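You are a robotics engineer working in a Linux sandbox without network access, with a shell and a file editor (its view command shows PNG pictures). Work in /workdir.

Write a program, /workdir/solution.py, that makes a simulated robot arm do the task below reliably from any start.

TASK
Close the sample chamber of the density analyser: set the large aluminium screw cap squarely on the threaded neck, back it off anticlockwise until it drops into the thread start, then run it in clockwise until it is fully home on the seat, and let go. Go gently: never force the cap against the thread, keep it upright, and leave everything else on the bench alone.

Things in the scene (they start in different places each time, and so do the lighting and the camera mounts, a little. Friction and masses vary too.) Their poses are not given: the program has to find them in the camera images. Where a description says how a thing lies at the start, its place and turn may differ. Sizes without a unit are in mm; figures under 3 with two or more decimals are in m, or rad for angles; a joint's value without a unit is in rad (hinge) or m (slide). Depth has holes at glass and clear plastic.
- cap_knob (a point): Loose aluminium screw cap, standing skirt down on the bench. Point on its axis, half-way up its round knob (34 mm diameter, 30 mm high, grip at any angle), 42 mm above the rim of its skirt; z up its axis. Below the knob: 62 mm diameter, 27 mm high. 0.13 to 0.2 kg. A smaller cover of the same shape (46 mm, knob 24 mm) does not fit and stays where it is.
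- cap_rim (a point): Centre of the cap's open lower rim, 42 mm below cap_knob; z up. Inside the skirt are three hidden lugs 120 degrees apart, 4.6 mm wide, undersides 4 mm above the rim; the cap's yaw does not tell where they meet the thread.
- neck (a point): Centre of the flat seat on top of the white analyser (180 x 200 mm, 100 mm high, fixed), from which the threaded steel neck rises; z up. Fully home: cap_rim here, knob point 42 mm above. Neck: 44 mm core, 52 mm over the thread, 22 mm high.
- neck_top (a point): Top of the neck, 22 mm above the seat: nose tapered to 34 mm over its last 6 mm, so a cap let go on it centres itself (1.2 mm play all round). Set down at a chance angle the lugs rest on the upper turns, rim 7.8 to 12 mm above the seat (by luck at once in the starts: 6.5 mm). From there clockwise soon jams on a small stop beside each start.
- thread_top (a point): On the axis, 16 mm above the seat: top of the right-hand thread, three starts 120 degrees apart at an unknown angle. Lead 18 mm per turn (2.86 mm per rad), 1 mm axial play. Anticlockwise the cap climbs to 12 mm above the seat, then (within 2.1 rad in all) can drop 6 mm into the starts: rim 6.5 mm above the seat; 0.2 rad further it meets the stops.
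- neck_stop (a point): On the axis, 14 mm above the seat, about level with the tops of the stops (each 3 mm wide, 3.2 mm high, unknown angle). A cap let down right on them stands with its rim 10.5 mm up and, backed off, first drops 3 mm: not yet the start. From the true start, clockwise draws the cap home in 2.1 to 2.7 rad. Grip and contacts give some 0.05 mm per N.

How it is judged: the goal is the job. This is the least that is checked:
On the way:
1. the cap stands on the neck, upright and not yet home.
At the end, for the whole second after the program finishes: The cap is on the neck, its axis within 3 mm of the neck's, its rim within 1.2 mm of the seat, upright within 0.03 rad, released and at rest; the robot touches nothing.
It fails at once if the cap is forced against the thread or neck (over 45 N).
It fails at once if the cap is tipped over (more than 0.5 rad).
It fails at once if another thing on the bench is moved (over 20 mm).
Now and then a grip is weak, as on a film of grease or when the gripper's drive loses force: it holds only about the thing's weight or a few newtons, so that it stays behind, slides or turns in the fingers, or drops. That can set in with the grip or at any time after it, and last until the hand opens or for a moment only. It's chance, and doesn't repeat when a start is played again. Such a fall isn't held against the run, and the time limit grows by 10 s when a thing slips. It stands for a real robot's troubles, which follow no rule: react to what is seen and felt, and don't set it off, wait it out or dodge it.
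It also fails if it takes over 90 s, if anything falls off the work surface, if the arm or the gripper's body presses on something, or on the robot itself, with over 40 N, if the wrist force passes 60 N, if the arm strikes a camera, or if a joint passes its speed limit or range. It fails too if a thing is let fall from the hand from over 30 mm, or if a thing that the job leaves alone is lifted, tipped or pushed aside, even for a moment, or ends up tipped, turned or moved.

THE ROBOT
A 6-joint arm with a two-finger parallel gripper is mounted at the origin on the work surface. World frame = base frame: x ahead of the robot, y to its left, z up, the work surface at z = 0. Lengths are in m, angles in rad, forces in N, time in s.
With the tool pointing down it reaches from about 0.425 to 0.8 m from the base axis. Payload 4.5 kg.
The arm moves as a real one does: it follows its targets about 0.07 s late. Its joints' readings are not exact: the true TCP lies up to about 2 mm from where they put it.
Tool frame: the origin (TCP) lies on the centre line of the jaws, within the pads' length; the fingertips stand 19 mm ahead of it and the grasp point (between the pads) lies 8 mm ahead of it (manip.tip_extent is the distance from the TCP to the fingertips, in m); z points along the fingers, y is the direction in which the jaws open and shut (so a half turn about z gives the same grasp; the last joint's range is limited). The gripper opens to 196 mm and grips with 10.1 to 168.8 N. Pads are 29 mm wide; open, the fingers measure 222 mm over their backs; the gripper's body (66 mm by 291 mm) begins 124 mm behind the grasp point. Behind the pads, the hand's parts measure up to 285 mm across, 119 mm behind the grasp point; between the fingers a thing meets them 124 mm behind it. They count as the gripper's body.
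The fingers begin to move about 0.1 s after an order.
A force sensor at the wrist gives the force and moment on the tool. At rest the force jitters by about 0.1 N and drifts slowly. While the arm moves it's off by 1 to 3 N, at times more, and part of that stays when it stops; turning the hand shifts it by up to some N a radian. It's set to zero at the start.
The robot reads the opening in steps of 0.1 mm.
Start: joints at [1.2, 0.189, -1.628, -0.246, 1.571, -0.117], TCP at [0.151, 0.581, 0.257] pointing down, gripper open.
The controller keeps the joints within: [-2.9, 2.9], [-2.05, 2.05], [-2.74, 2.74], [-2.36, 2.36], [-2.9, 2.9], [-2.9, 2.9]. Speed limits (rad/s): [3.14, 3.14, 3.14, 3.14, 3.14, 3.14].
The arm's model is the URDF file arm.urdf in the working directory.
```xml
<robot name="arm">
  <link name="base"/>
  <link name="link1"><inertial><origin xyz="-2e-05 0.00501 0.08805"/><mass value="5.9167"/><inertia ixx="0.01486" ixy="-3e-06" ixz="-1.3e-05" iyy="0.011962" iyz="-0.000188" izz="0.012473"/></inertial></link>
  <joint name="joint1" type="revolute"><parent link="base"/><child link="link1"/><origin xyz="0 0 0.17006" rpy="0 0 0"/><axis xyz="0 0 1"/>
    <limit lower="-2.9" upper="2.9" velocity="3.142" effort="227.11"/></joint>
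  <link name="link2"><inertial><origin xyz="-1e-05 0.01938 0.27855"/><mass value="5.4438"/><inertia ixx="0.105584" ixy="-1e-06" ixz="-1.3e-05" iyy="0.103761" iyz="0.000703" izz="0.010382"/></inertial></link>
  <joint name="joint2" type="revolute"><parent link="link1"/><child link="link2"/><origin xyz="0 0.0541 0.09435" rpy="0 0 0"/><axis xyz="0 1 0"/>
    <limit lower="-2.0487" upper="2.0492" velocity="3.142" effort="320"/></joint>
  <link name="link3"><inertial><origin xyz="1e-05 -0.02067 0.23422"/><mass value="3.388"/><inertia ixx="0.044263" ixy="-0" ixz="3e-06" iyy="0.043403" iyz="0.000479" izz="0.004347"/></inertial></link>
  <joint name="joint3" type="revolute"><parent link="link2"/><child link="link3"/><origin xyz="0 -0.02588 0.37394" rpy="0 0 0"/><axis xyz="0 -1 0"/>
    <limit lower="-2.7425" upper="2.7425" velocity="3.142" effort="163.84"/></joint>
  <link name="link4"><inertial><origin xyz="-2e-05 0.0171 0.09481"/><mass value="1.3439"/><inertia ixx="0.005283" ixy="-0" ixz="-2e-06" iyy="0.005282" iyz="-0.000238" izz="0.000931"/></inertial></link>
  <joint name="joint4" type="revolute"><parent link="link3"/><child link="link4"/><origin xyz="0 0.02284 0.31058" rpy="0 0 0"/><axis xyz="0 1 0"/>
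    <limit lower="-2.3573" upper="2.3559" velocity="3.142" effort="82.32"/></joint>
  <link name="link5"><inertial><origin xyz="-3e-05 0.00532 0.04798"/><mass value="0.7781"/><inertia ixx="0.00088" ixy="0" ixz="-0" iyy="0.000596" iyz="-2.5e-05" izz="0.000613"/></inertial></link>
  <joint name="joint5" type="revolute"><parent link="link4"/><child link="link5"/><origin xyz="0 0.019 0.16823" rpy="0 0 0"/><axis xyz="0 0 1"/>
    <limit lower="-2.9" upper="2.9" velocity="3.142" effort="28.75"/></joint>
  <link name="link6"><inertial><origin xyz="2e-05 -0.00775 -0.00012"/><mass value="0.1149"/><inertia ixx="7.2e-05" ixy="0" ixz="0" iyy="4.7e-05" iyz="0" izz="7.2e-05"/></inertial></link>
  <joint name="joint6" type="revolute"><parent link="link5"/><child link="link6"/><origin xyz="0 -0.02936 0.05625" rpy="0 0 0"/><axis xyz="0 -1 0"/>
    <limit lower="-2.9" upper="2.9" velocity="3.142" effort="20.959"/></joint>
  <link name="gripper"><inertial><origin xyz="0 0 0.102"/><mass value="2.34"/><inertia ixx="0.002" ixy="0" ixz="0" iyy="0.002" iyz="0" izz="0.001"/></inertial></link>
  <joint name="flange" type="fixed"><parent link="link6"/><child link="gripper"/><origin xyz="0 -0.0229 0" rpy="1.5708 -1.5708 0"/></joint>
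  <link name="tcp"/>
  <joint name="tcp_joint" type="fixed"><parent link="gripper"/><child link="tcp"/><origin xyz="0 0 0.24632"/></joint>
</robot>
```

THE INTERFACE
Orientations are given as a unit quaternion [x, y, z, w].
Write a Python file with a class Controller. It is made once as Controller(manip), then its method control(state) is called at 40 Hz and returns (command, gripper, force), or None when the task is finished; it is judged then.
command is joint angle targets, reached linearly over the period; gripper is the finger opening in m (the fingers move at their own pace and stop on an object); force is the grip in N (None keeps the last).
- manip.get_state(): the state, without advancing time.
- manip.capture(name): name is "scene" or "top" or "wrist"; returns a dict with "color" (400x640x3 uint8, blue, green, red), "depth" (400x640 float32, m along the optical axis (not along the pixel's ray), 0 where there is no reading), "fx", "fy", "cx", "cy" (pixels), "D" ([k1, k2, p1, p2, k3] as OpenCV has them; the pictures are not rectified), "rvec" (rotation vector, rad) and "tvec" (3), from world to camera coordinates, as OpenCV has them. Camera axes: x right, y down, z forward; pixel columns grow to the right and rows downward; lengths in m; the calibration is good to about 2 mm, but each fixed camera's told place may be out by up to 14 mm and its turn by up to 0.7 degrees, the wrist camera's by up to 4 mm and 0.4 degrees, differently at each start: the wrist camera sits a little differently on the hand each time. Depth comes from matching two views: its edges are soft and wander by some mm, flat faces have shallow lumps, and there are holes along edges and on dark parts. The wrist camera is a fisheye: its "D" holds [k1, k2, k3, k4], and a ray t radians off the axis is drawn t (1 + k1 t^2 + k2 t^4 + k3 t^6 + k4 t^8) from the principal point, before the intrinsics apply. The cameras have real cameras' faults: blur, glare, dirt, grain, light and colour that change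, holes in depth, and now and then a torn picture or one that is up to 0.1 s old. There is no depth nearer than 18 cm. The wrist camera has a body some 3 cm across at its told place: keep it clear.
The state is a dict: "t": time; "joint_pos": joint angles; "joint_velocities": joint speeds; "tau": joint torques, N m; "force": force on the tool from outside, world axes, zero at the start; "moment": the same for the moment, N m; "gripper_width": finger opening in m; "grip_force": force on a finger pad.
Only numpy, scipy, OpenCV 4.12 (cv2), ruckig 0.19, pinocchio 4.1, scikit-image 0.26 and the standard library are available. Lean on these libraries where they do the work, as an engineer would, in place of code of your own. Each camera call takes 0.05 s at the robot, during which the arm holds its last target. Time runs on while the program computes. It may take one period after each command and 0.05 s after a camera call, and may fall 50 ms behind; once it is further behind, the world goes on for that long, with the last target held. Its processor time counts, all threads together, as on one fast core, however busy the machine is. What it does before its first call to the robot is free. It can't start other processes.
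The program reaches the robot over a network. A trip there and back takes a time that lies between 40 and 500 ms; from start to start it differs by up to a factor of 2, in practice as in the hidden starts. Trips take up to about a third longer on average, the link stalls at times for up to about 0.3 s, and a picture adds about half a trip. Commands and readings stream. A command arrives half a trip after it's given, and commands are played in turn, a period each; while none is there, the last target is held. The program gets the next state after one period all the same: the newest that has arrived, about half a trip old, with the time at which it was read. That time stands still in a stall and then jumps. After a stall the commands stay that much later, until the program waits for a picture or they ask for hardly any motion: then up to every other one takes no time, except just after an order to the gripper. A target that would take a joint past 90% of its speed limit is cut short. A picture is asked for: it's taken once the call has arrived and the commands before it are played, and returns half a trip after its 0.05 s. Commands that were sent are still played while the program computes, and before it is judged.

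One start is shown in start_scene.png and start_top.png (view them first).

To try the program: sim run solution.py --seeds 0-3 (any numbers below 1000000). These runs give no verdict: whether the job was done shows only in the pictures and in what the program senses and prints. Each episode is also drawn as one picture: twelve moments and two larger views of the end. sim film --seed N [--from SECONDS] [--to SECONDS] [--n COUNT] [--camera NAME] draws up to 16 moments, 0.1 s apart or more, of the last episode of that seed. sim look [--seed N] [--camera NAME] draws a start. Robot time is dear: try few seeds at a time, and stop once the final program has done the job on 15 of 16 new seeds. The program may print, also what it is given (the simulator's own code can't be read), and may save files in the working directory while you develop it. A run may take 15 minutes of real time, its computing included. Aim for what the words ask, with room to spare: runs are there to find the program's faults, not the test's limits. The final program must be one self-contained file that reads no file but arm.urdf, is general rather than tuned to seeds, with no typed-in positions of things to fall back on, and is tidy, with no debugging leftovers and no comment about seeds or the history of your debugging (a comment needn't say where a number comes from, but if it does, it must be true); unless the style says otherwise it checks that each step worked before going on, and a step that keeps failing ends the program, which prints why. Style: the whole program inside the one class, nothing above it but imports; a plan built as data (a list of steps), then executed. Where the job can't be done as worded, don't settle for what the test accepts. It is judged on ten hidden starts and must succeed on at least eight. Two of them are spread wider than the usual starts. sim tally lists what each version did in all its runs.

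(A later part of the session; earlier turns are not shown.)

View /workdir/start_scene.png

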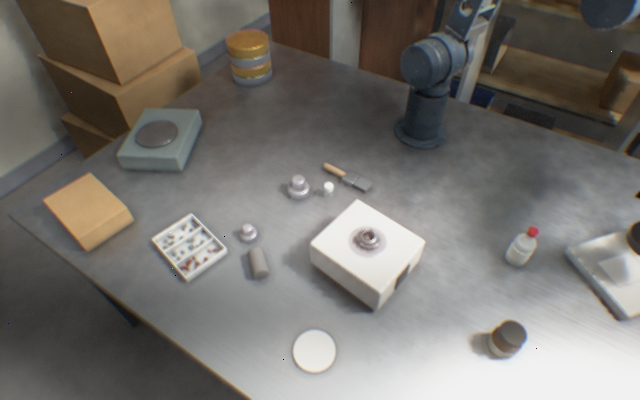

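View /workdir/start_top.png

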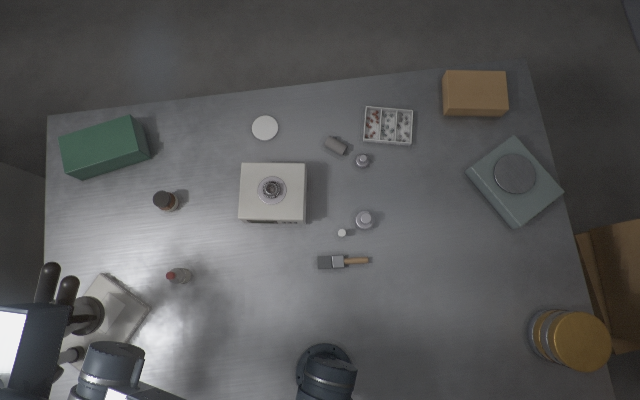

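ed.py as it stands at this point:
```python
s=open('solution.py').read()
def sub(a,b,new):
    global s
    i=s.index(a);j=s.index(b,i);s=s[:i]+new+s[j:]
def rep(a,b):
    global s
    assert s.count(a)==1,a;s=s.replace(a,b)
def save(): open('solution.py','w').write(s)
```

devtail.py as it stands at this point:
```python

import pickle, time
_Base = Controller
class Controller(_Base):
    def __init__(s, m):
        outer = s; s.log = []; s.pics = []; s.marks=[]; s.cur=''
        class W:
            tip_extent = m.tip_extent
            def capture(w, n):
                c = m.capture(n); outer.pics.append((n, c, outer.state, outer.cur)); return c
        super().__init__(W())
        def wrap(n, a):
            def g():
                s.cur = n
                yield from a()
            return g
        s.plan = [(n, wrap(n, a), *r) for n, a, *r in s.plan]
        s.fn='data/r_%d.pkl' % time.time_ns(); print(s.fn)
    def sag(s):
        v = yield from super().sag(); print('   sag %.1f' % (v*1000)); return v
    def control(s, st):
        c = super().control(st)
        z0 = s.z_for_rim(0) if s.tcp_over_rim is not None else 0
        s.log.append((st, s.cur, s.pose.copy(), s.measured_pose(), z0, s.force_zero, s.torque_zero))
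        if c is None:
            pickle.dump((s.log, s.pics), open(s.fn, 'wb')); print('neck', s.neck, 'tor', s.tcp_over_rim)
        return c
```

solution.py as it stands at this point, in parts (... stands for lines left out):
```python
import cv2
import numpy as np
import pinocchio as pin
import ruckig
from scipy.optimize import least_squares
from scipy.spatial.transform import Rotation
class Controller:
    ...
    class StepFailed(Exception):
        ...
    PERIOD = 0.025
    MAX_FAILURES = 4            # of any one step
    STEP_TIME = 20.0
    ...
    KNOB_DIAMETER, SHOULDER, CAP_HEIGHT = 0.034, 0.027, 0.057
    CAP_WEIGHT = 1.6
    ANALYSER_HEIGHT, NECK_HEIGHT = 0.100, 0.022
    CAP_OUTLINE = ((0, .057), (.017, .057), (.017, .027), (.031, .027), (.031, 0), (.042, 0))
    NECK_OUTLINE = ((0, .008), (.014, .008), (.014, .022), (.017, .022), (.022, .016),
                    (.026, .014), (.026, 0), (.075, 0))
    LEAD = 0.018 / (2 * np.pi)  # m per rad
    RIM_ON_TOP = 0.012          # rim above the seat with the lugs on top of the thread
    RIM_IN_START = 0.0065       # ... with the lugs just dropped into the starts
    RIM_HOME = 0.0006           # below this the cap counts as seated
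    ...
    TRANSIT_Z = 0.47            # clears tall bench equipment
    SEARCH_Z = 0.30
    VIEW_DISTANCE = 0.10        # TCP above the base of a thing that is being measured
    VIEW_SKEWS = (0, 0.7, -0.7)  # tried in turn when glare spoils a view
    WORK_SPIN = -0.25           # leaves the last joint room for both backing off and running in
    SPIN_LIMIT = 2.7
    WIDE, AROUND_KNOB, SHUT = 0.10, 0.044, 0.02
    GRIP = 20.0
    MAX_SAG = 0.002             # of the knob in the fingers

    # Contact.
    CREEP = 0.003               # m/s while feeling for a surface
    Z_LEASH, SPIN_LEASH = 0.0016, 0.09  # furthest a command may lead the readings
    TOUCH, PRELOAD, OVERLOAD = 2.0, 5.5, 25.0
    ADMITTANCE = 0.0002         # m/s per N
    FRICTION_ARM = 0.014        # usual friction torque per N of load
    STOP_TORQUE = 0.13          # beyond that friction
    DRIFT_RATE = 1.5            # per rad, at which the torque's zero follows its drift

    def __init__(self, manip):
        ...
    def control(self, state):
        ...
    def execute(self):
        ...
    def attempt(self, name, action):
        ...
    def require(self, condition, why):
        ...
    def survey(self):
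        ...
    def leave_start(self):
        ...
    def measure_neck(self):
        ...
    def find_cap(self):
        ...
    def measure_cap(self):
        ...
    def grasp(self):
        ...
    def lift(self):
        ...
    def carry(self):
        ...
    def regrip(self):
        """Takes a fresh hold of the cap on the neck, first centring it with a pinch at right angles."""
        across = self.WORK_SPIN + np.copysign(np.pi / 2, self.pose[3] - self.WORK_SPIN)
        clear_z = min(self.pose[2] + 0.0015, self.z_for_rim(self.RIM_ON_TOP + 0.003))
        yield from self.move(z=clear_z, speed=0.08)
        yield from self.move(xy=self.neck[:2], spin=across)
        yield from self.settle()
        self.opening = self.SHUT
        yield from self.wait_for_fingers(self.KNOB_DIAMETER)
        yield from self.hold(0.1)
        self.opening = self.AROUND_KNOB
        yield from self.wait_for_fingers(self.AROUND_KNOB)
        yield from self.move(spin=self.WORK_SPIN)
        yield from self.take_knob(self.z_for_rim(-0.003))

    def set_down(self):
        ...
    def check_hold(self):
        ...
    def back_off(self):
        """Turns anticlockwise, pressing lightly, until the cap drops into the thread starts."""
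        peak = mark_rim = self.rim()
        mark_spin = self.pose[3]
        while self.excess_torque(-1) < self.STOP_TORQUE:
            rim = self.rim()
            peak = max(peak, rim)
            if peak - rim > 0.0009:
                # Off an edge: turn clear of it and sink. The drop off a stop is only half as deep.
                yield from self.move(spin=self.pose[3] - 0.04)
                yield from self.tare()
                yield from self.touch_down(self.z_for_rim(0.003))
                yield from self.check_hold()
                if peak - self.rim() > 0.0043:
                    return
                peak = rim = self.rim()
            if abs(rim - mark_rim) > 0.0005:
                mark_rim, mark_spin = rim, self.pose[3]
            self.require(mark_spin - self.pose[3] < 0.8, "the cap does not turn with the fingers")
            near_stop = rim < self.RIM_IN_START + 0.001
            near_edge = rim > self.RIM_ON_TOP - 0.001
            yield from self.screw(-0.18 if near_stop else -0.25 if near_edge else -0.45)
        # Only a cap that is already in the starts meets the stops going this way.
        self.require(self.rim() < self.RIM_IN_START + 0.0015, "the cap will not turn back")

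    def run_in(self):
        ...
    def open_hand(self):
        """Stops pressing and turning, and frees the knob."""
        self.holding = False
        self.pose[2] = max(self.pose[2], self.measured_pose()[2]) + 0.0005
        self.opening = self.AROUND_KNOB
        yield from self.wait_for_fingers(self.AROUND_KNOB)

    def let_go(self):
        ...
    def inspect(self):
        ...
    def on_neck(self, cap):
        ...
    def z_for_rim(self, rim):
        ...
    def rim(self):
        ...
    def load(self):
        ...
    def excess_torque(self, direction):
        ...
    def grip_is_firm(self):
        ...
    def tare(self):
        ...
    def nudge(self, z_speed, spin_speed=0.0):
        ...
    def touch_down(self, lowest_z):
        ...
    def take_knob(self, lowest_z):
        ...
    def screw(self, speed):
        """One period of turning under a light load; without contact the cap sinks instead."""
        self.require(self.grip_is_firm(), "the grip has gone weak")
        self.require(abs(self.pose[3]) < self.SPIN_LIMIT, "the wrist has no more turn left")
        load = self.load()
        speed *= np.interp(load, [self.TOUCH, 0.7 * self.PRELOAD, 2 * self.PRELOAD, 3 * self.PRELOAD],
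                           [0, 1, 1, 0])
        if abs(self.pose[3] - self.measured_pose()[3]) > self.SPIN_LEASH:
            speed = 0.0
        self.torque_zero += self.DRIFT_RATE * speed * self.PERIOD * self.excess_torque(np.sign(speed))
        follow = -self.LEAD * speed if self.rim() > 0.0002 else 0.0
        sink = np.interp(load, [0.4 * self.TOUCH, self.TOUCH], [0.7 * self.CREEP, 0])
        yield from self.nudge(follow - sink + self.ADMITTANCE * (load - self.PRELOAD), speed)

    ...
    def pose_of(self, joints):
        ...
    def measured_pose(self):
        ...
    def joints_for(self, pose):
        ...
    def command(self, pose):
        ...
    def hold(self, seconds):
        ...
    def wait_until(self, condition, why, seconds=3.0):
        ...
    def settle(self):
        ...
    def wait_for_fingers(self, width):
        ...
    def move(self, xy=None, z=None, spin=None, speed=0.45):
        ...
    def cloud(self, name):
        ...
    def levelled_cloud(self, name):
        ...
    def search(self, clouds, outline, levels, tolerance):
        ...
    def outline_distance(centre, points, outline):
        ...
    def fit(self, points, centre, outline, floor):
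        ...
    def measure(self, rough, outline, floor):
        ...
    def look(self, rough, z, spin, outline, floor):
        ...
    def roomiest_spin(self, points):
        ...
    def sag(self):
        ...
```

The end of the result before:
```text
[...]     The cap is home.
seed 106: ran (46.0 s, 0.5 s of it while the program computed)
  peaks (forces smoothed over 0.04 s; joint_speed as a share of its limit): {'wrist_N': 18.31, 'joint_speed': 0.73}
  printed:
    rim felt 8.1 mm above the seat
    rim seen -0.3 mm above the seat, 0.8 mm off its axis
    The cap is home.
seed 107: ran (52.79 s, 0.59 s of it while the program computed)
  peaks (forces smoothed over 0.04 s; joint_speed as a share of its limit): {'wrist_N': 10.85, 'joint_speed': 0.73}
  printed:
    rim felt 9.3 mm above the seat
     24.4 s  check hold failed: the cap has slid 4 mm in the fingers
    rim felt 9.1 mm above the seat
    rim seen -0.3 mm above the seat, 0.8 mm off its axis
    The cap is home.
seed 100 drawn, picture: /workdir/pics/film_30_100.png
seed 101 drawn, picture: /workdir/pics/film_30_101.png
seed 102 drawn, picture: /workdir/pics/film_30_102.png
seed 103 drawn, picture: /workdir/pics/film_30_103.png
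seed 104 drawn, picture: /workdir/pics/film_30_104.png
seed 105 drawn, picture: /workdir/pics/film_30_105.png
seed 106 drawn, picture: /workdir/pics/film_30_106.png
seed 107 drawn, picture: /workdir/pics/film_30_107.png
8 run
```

```bash
cd /workdir; sed -i 's/pickle.dump((s.log, s.pics)/pickle.dump((s.log, [])/; s/s.force_zero, s.torque_zero/s.force_zero.copy(), s.torque_zero/' devtail.py; cat solution.py devtail.py > dev.py; sim run dev.py --seeds 104,106,100 | grep -v 'drawn'; python3 plot.py 3
```

View /workdir/pics/a.png

View /workdir/pics/film_30_104.png

```text
seed 104: ran (49.15 s, 0.61 s of it while the program computed)
  peaks (forces smoothed over 0.04 s; joint_speed as a share of its limit): {'wrist_N': 12.5, 'joint_speed': 0.73}
  printed:
    data/r_1799225520979139109.pkl
      0.0 s  survey: done
      3.4 s  leave start: done
      7.2 s  measure neck: done
     11.4 s  measure cap: done
     15.9 s  grasp: done
       sag -0.2
     16.7 s  lift: done
       sag -0.2
       sag -0.2
     21.5 s  carry: done
       sag -0.2
    rim felt 9.7 mm above the seat
     23.2 s  set down: done
       sag 0.0
     23.2 s  check hold: done
       sag -0.2
     26.6 s  back off: done
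     26.9 s  run in failed: the cap jammed 7.0 mm above the seat
     27.2 s  get clear: done
     32.8 s  regrip: done
       sag -0.3
    rim felt 6.6 mm above the seat
     32.9 s  set down: done
       sag -0.3
     32.9 s  check hold: done
     33.5 s  back off: done
     42.7 s  run in: done
     43.8 s  let go: done
    rim seen -0.3 mm above the seat, 0.5 mm off its axis
     47.4 s  inspect: done
    The cap is home.
    neck [0.61507011 0.12474793 0.10265669] tor 0.04470913083511297
seed 106: ran (46.09 s, 0.63 s of it while the program computed)
  peaks (forces smoothed over 0.04 s; joint_speed as a share of its limit): {'wrist_N': 18.52, 'joint_speed': 0.73}
  printed:
    data/r_1799225521073817136.pkl
      0.0 s  survey: done
      3.4 s  leave start: done
      7.3 s  measure neck: done
     11.4 s  measure cap: done
     15.8 s  grasp: done
       sag 0.1
     16.5 s  lift: done
       sag 0.3
       sag 0.2
     21.4 s  carry: done
       sag 0.2
    rim felt 8.0 mm above the seat
     23.6 s  set down: done
       sag 0.1
     23.6 s  check hold: done
       sag 0.1
     30.7 s  back off: done
     39.9 s  run in: done
     40.9 s  let go: done
    rim seen -0.3 mm above the seat, 0.5 mm off its axis
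     44.4 s  inspect: done
    The cap is home.
    neck [0.62292225 0.11881681 0.10364352] tor 0.04350615007943798
seed 100: ran (40.47 s, 0.63 s of it while the program computed)
  peaks (forces smoothed over 0.04 s; joint_speed as a share of its limit): {'wrist_N': 10.39, 'joint_speed': 0.73}
  printed:
    data/r_1799225521141403145.pkl
      0.0 s  survey: done
      3.1 s  leave start: done
      6.8 s  measure neck: done
     12.2 s  measure cap: done
     16.7 s  grasp: done
       sag -0.1
     17.4 s  lift: done
       sag -0.2
       sag -0.2
     22.6 s  carry: done
       sag -0.2
    rim felt 6.7 mm above the seat
     25.3 s  set down: done
       sag -0.2
     25.3 s  check hold: done
     34.2 s  run in: done
     35.2 s  let go: done
    rim seen -0.3 mm above the seat, 0.4 mm off its axis
     38.8 s  inspect: done
    The cap is home.
    neck [0.45045697 0.20362351 0.10173839] tor 0.04540657422409161
3 run
```

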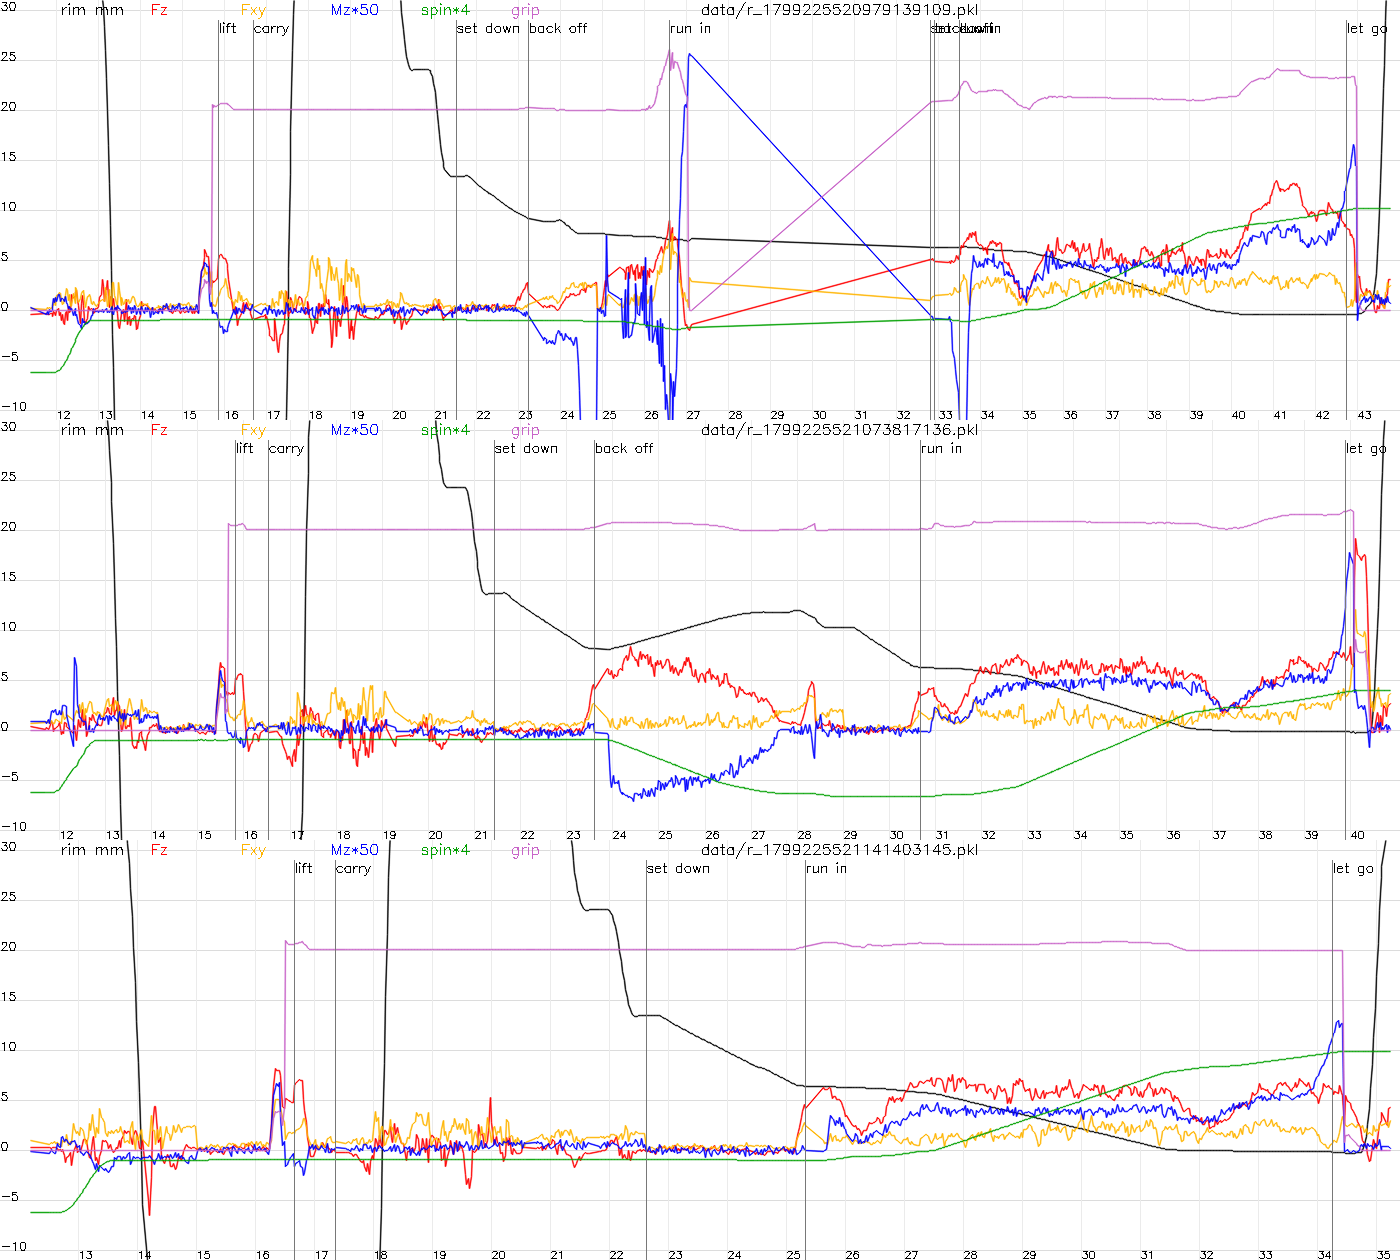

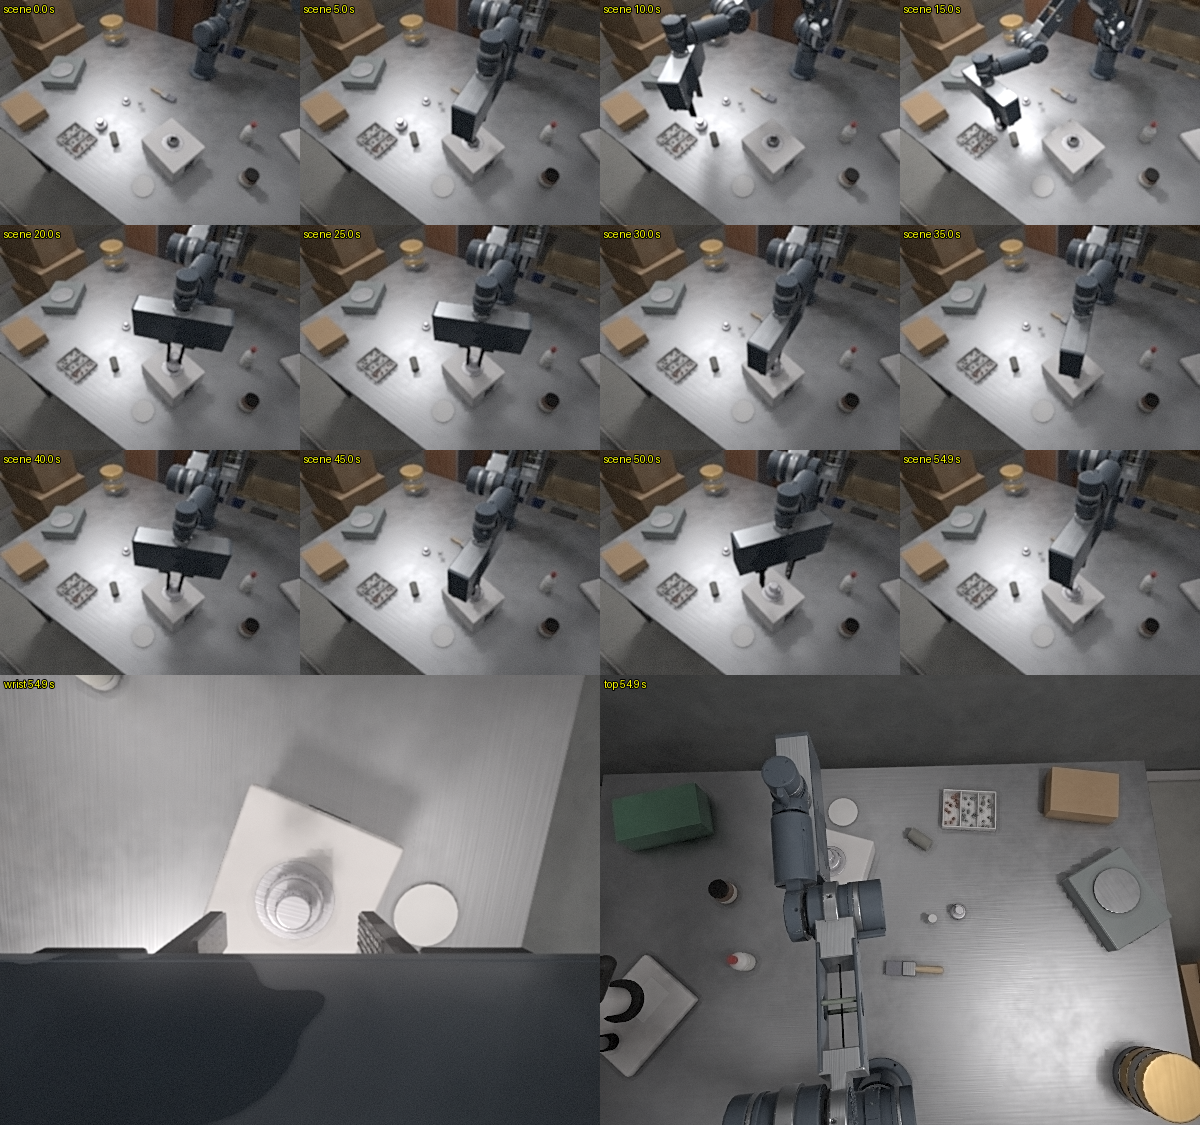

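```bash
cd /workdir; python3 - <<'E'
from ed import *
sub("                # Off an edge: turn clear","                yield from self.touch_down(self.z_for_rim(0.003))",'''                # Off the end of the thread, turn clear of it before sinking. Lower down the edge
                # is a stop's, which the lug may be on either side of, and the drop is half as deep.
                if peak > self.RIM_ON_TOP - 0.001:
                    yield from self.move(spin=self.pose[3] - 0.035)
                    yield from self.tare()
''')
rep("-0.18 if near_stop","-0.1 if near_stop")
rep("    Z_LEASH, SPIN_LEASH = 0.0016, 0.09  # furthest a command may lead the readings\n",
    "    Z_LEASH = 0.0016            # furthest the commanded height may lead the readings\n    SPIN_LEASH = 0.2            # the same for the spin, in seconds of turning\n")
sub("        load = self.load()\n        speed *=","        self.torque_zero +=",'''        if abs(self.pose[3] - self.measured_pose()[3]) > self.SPIN_LEASH * abs(speed) + 0.005:
            speed = 0.0
        load = self.load()
        speed *= np.interp(load, [self.TOUCH, 0.7 * self.PRELOAD, 2 * self.PRELOAD, 3 * self.PRELOAD],
                           [0, 1, 1, 0])
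''')
rep("self.measured_pose()[2]) + 0.0005","self.measured_pose()[2]) + 0.0013")
rep("min(self.pose[2] + 0.0015,","min(self.pose[2] + 0.001,")
save()
E
cat solution.py devtail.py > dev.py; sim run dev.py --seeds 104,106,103 | grep -v 'drawn\|  sag\|: done'; python3 plot.py 3
```

View /workdir/pics/a.png

```text
seed 104: ran (40.39 s, 0.53 s of it while the program computed)
  peaks (forces smoothed over 0.04 s; joint_speed as a share of its limit): {'wrist_N': 9.87, 'joint_speed': 0.73}
  printed:
    data/r_1799225585909891951.pkl
    rim felt 9.7 mm above the seat
    rim seen -0.3 mm above the seat, 0.6 mm off its axis
    The cap is home.
    neck [0.61507011 0.12474793 0.10265669] tor 0.04465959507706335
seed 106: ran (46.22 s, 0.58 s of it while the program computed)
  peaks (forces smoothed over 0.04 s; joint_speed as a share of its limit): {'wrist_N': 11.61, 'joint_speed': 0.73}
  printed:
    data/r_1799225585947061157.pkl
    rim felt 8.0 mm above the seat
    rim seen -0.3 mm above the seat, 0.5 mm off its axis
    The cap is home.
    neck [0.62292225 0.11881681 0.10364352] tor 0.04347918867265199
seed 103: ran (49.49 s, 0.6 s of it while the program computed)
  peaks (forces smoothed over 0.04 s; joint_speed as a share of its limit): {'wrist_N': 9.42, 'joint_speed': 0.73}
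  printed:
    data/r_1799225585885041133.pkl
    rim felt 10.2 mm above the seat
    rim seen -0.4 mm above the seat, 0.7 mm off its axis
    The cap is home.
    neck [0.55701543 0.01636749 0.10219031] tor 0.044944245618025104
3 run
```

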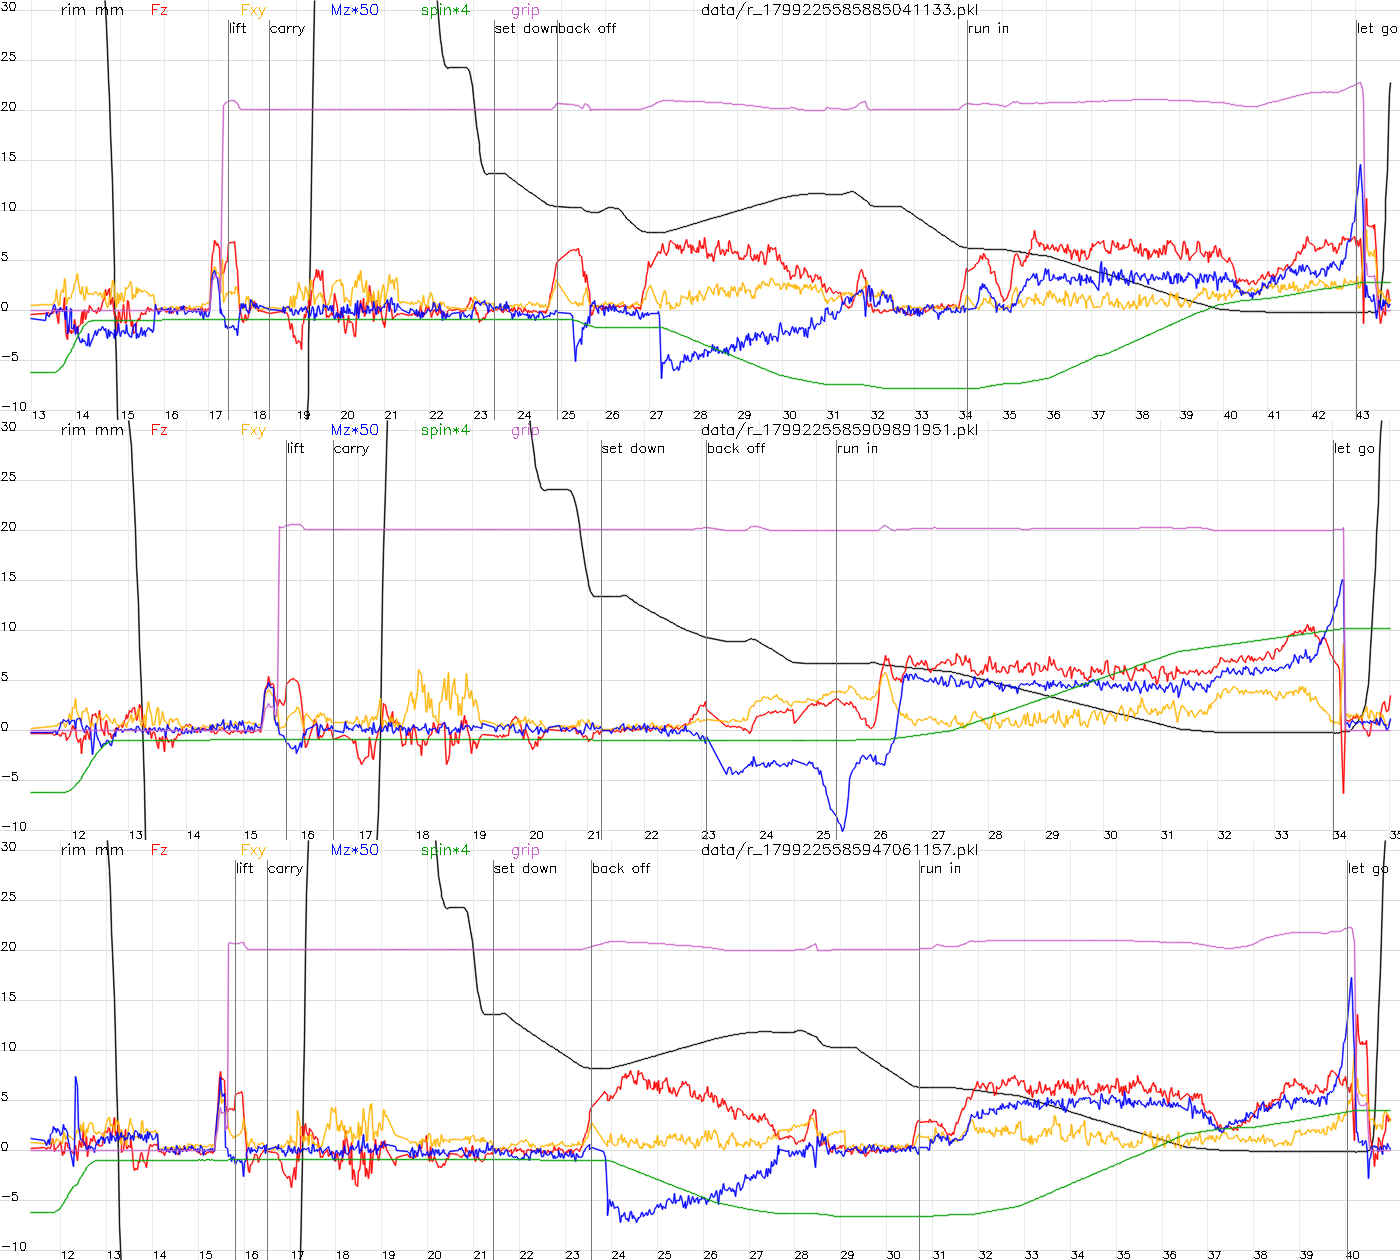

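```bash
cd /workdir; sim run solution.py --seeds 200-207 | grep -v ': done\|drawn\|printed'
```

```text
seed 200: ran (45.76 s, 0.5 s of it while the program computed)
  peaks (forces smoothed over 0.04 s; joint_speed as a share of its limit): {'wrist_N': 10.71, 'joint_speed': 0.73}
    rim felt 7.7 mm above the seat
    rim seen -0.3 mm above the seat, 1.0 mm off its axis
    The cap is home.
seed 201: ran (45.96 s, 0.56 s of it while the program computed)
  peaks (forces smoothed over 0.04 s; joint_speed as a share of its limit): {'wrist_N': 16.94, 'joint_speed': 0.73}
    rim felt 9.0 mm above the seat
    rim seen -0.3 mm above the seat, 0.6 mm off its axis
    The cap is home.
seed 202: ran (40.35 s, 0.54 s of it while the program computed)
  peaks (forces smoothed over 0.04 s; joint_speed as a share of its limit): {'wrist_N': 8.28, 'joint_speed': 0.73}
    rim felt 6.1 mm above the seat
    rim seen -0.2 mm above the seat, 0.4 mm off its axis
    The cap is home.
seed 203: ran (44.65 s, 0.5 s of it while the program computed)
  peaks (forces smoothed over 0.04 s; joint_speed as a share of its limit): {'wrist_N': 9.69, 'joint_speed': 0.73}
    rim felt 9.3 mm above the seat
    rim seen -0.4 mm above the seat, 0.4 mm off its axis
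    The cap is home.
seed 204: ran (62.38 s, 0.62 s of it while the program computed)
  peaks (forces smoothed over 0.04 s; joint_speed as a share of its limit): {'wrist_N': 11.88, 'joint_speed': 0.73}
     17.0 s  lift failed: weak grip, the cap slid 12 mm
    rim felt 9.0 mm above the seat
     34.4 s  check hold failed: the cap has slid 6 mm in the fingers
    rim felt 8.8 mm above the seat
    rim seen -0.5 mm above the seat, 0.6 mm off its axis
    The cap is home.
seed 205: ran (43.0 s, 0.54 s of it while the program computed)
  peaks (forces smoothed over 0.04 s; joint_speed as a share of its limit): {'wrist_N': 18.06, 'joint_speed': 0.73}
    rim felt 11.3 mm above the seat
    rim seen -0.4 mm above the seat, 0.6 mm off its axis
    The cap is home.
seed 206: ran (45.97 s, 0.52 s of it while the program computed)
  peaks (forces smoothed over 0.04 s; joint_speed as a share of its limit): {'wrist_N': 13.01, 'joint_speed': 0.73}
    rim felt 9.1 mm above the seat
    rim seen -0.3 mm above the seat, 1.0 mm off its axis
    The cap is home.
seed 207: ran (42.59 s, 0.43 s of it while the program computed)
  peaks (forces smoothed over 0.04 s; joint_speed as a share of its limit): {'wrist_N': 8.62, 'joint_speed': 0.73}
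    rim felt 10.3 mm above the seat
    rim seen -0.3 mm above the seat, 0.6 mm off its axis
    The cap is home.
8 run
```

```bash
cd /workdir; sim run solution.py --seeds 208-215 | grep -v ': done\|printed'; sim tally solution.py
```

```text
seed 208: ran (45.73 s, 0.53 s of it while the program computed)
  peaks (forces smoothed over 0.04 s; joint_speed as a share of its limit): {'wrist_N': 11.62, 'joint_speed': 0.73}
    rim felt 8.3 mm above the seat
    rim seen -0.4 mm above the seat, 0.9 mm off its axis
    The cap is home.
seed 209: ran (54.53 s, 0.64 s of it while the program computed)
  peaks (forces smoothed over 0.04 s; joint_speed as a share of its limit): {'wrist_N': 12.08, 'joint_speed': 0.73}
     17.1 s  lift failed: weak grip, the cap slid 12 mm
    rim felt 9.4 mm above the seat
    rim seen -0.3 mm above the seat, 0.9 mm off its axis
    The cap is home.
seed 210: ran (41.91 s, 0.61 s of it while the program computed)
  peaks (forces smoothed over 0.04 s; joint_speed as a share of its limit): {'wrist_N': 11.18, 'joint_speed': 0.73}
    rim felt 11.3 mm above the seat
    rim seen -0.3 mm above the seat, 0.8 mm off its axis
    The cap is home.
seed 211: ran (48.99 s, 0.58 s of it while the program computed)
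  peaks (forces smoothed over 0.04 s; joint_speed as a share of its limit): {'wrist_N': 10.47, 'joint_speed': 0.73}
    rim felt 10.8 mm above the seat
     22.9 s  check hold failed: the cap has slid 12 mm in the fingers
    rim felt 10.7 mm above the seat
    rim seen -0.4 mm above the seat, 0.6 mm off its axis
    The cap is home.
seed 212: ran (48.42 s, 0.66 s of it while the program computed)
  peaks (forces smoothed over 0.04 s; joint_speed as a share of its limit): {'wrist_N': 9.7, 'joint_speed': 0.73}
    rim felt 7.8 mm above the seat
    rim seen -0.5 mm above the seat, 0.9 mm off its axis
    The cap is home.
seed 213: ran (43.67 s, 0.47 s of it while the program computed)
  peaks (forces smoothed over 0.04 s; joint_speed as a share of its limit): {'wrist_N': 13.1, 'joint_speed': 0.73}
    rim felt 10.4 mm above the seat
    rim seen -0.4 mm above the seat, 0.6 mm off its axis
    The cap is home.
seed 214: ran (45.78 s, 0.52 s of it while the program computed)
  peaks (forces smoothed over 0.04 s; joint_speed as a share of its limit): {'wrist_N': 14.52, 'joint_speed': 0.75}
    rim felt 10.3 mm above the seat
    rim seen -0.3 mm above the seat, 0.4 mm off its axis
    The cap is home.
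seed 215: ran (53.79 s, 0.5 s of it while the program computed)
  peaks (forces smoothed over 0.04 s; joint_speed as a share of its limit): {'wrist_N': 9.21, 'joint_speed': 0.73}
    rim felt 7.7 mm above the seat
     23.7 s  check hold failed: the cap has slid 5 mm in the fingers
    rim felt 7.3 mm above the seat
    rim seen -0.4 mm above the seat, 1.2 mm off its axis
    The cap is home.
seed 208 drawn, picture: /workdir/pics/film_52_208.png
seed 209 drawn, picture: /workdir/pics/film_52_209.png
seed 210 drawn, picture: /workdir/pics/film_52_210.png
seed 211 drawn, picture: /workdir/pics/film_52_211.png
seed 212 drawn, picture: /workdir/pics/film_52_212.png
seed 213 drawn, picture: /workdir/pics/film_52_213.png
seed 214 drawn, picture: /workdir/pics/film_52_214.png
seed 215 drawn, picture: /workdir/pics/film_52_215.png
8 run
version 1, probe0.py: 4 runs, on seeds 0-3; peak wrist force 0 N, highest fall 0 mm, largest shift of a thing to be left alone 0 mm
version 2, core.py: 3 runs, on seeds 0-2; peak wrist force 5 N, highest fall 0 mm, largest shift of a thing to be left alone 0 mm
version 3, dev.py: 2 runs, on seeds 0-1; peak wrist force 13 N, highest fall 0 mm, largest shift of a thing to be left alone 0 mm
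version 4, dev.py: 3 runs, on seeds 0-2; peak wrist force 13 N, highest fall 0 mm, largest shift of a thing to be left alone 0 mm
version 5, dev.py: 4 runs, on seeds 3-6; peak wrist force 11 N, highest fall 0 mm, largest shift of a thing to be left alone 0 mm
version 6, dev.py: 4 runs, on seeds 3-6; peak wrist force 17 N, highest fall 0 mm, largest shift of a thing to be left alone 0 mm
version 7, devinj.py: 2 runs, on seeds 7-8; peak wrist force 12 N, highest fall 2 mm, largest shift of a thing to be left alone 0 mm
version 8, solution.py: 8 runs, on seeds 100-107; peak wrist force 18 N, highest fall 0 mm, largest shift of a thing to be left alone 0 mm
version 9, dev.py: 3 runs, on seeds 100,104,106; peak wrist force 18 N, highest fall 0 mm, largest shift of a thing to be left alone 0 mm
version 10, dev.py: 3 runs, on seeds 103-104,106; peak wrist force 12 N, highest fall 0 mm, largest shift of a thing to be left alone 0 mm
version 11, solution.py as it stands: 16 runs, on seeds 200-215; peak wrist force 18 N, highest fall 0 mm, largest shift of a thing to be left alone 0 mm
```

View /workdir/pics/film_52_211.png

```bash
cd /workdir; rm -rf a[0-9].py an.py core.py dev*.py inj.py dump.py ed.py fz.py off.py plot.py probe0.py data __pycache__; ls; grep -n -i 'seed\|pickle\|debug' solution.py; wc -l solution.py
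```

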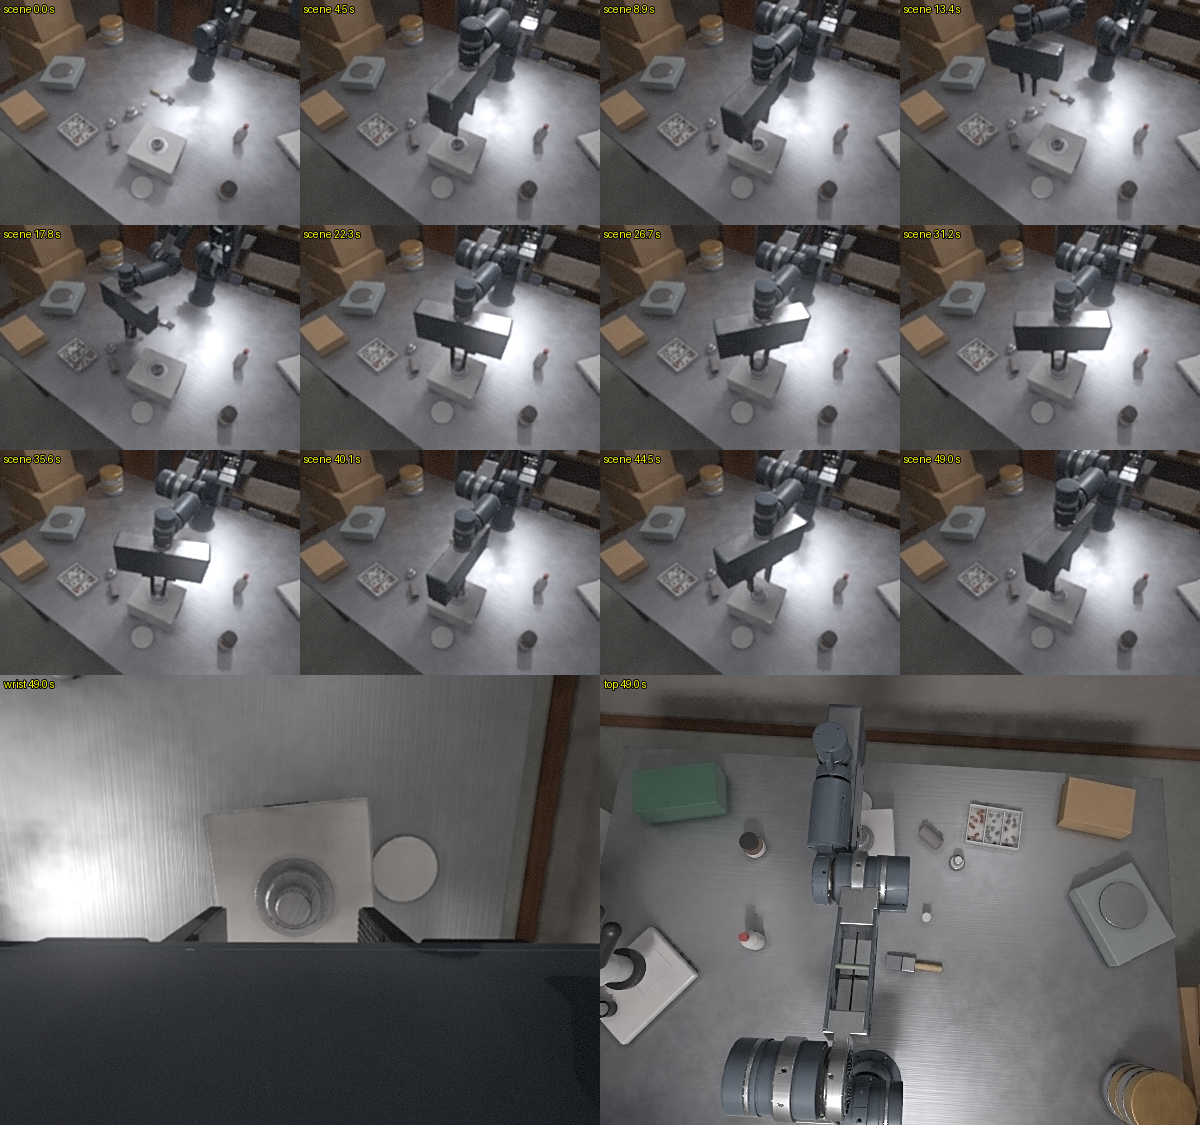

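```text
arm.urdf
pics
solution.py
start_scene.png
start_top.png
602 solution.py
```

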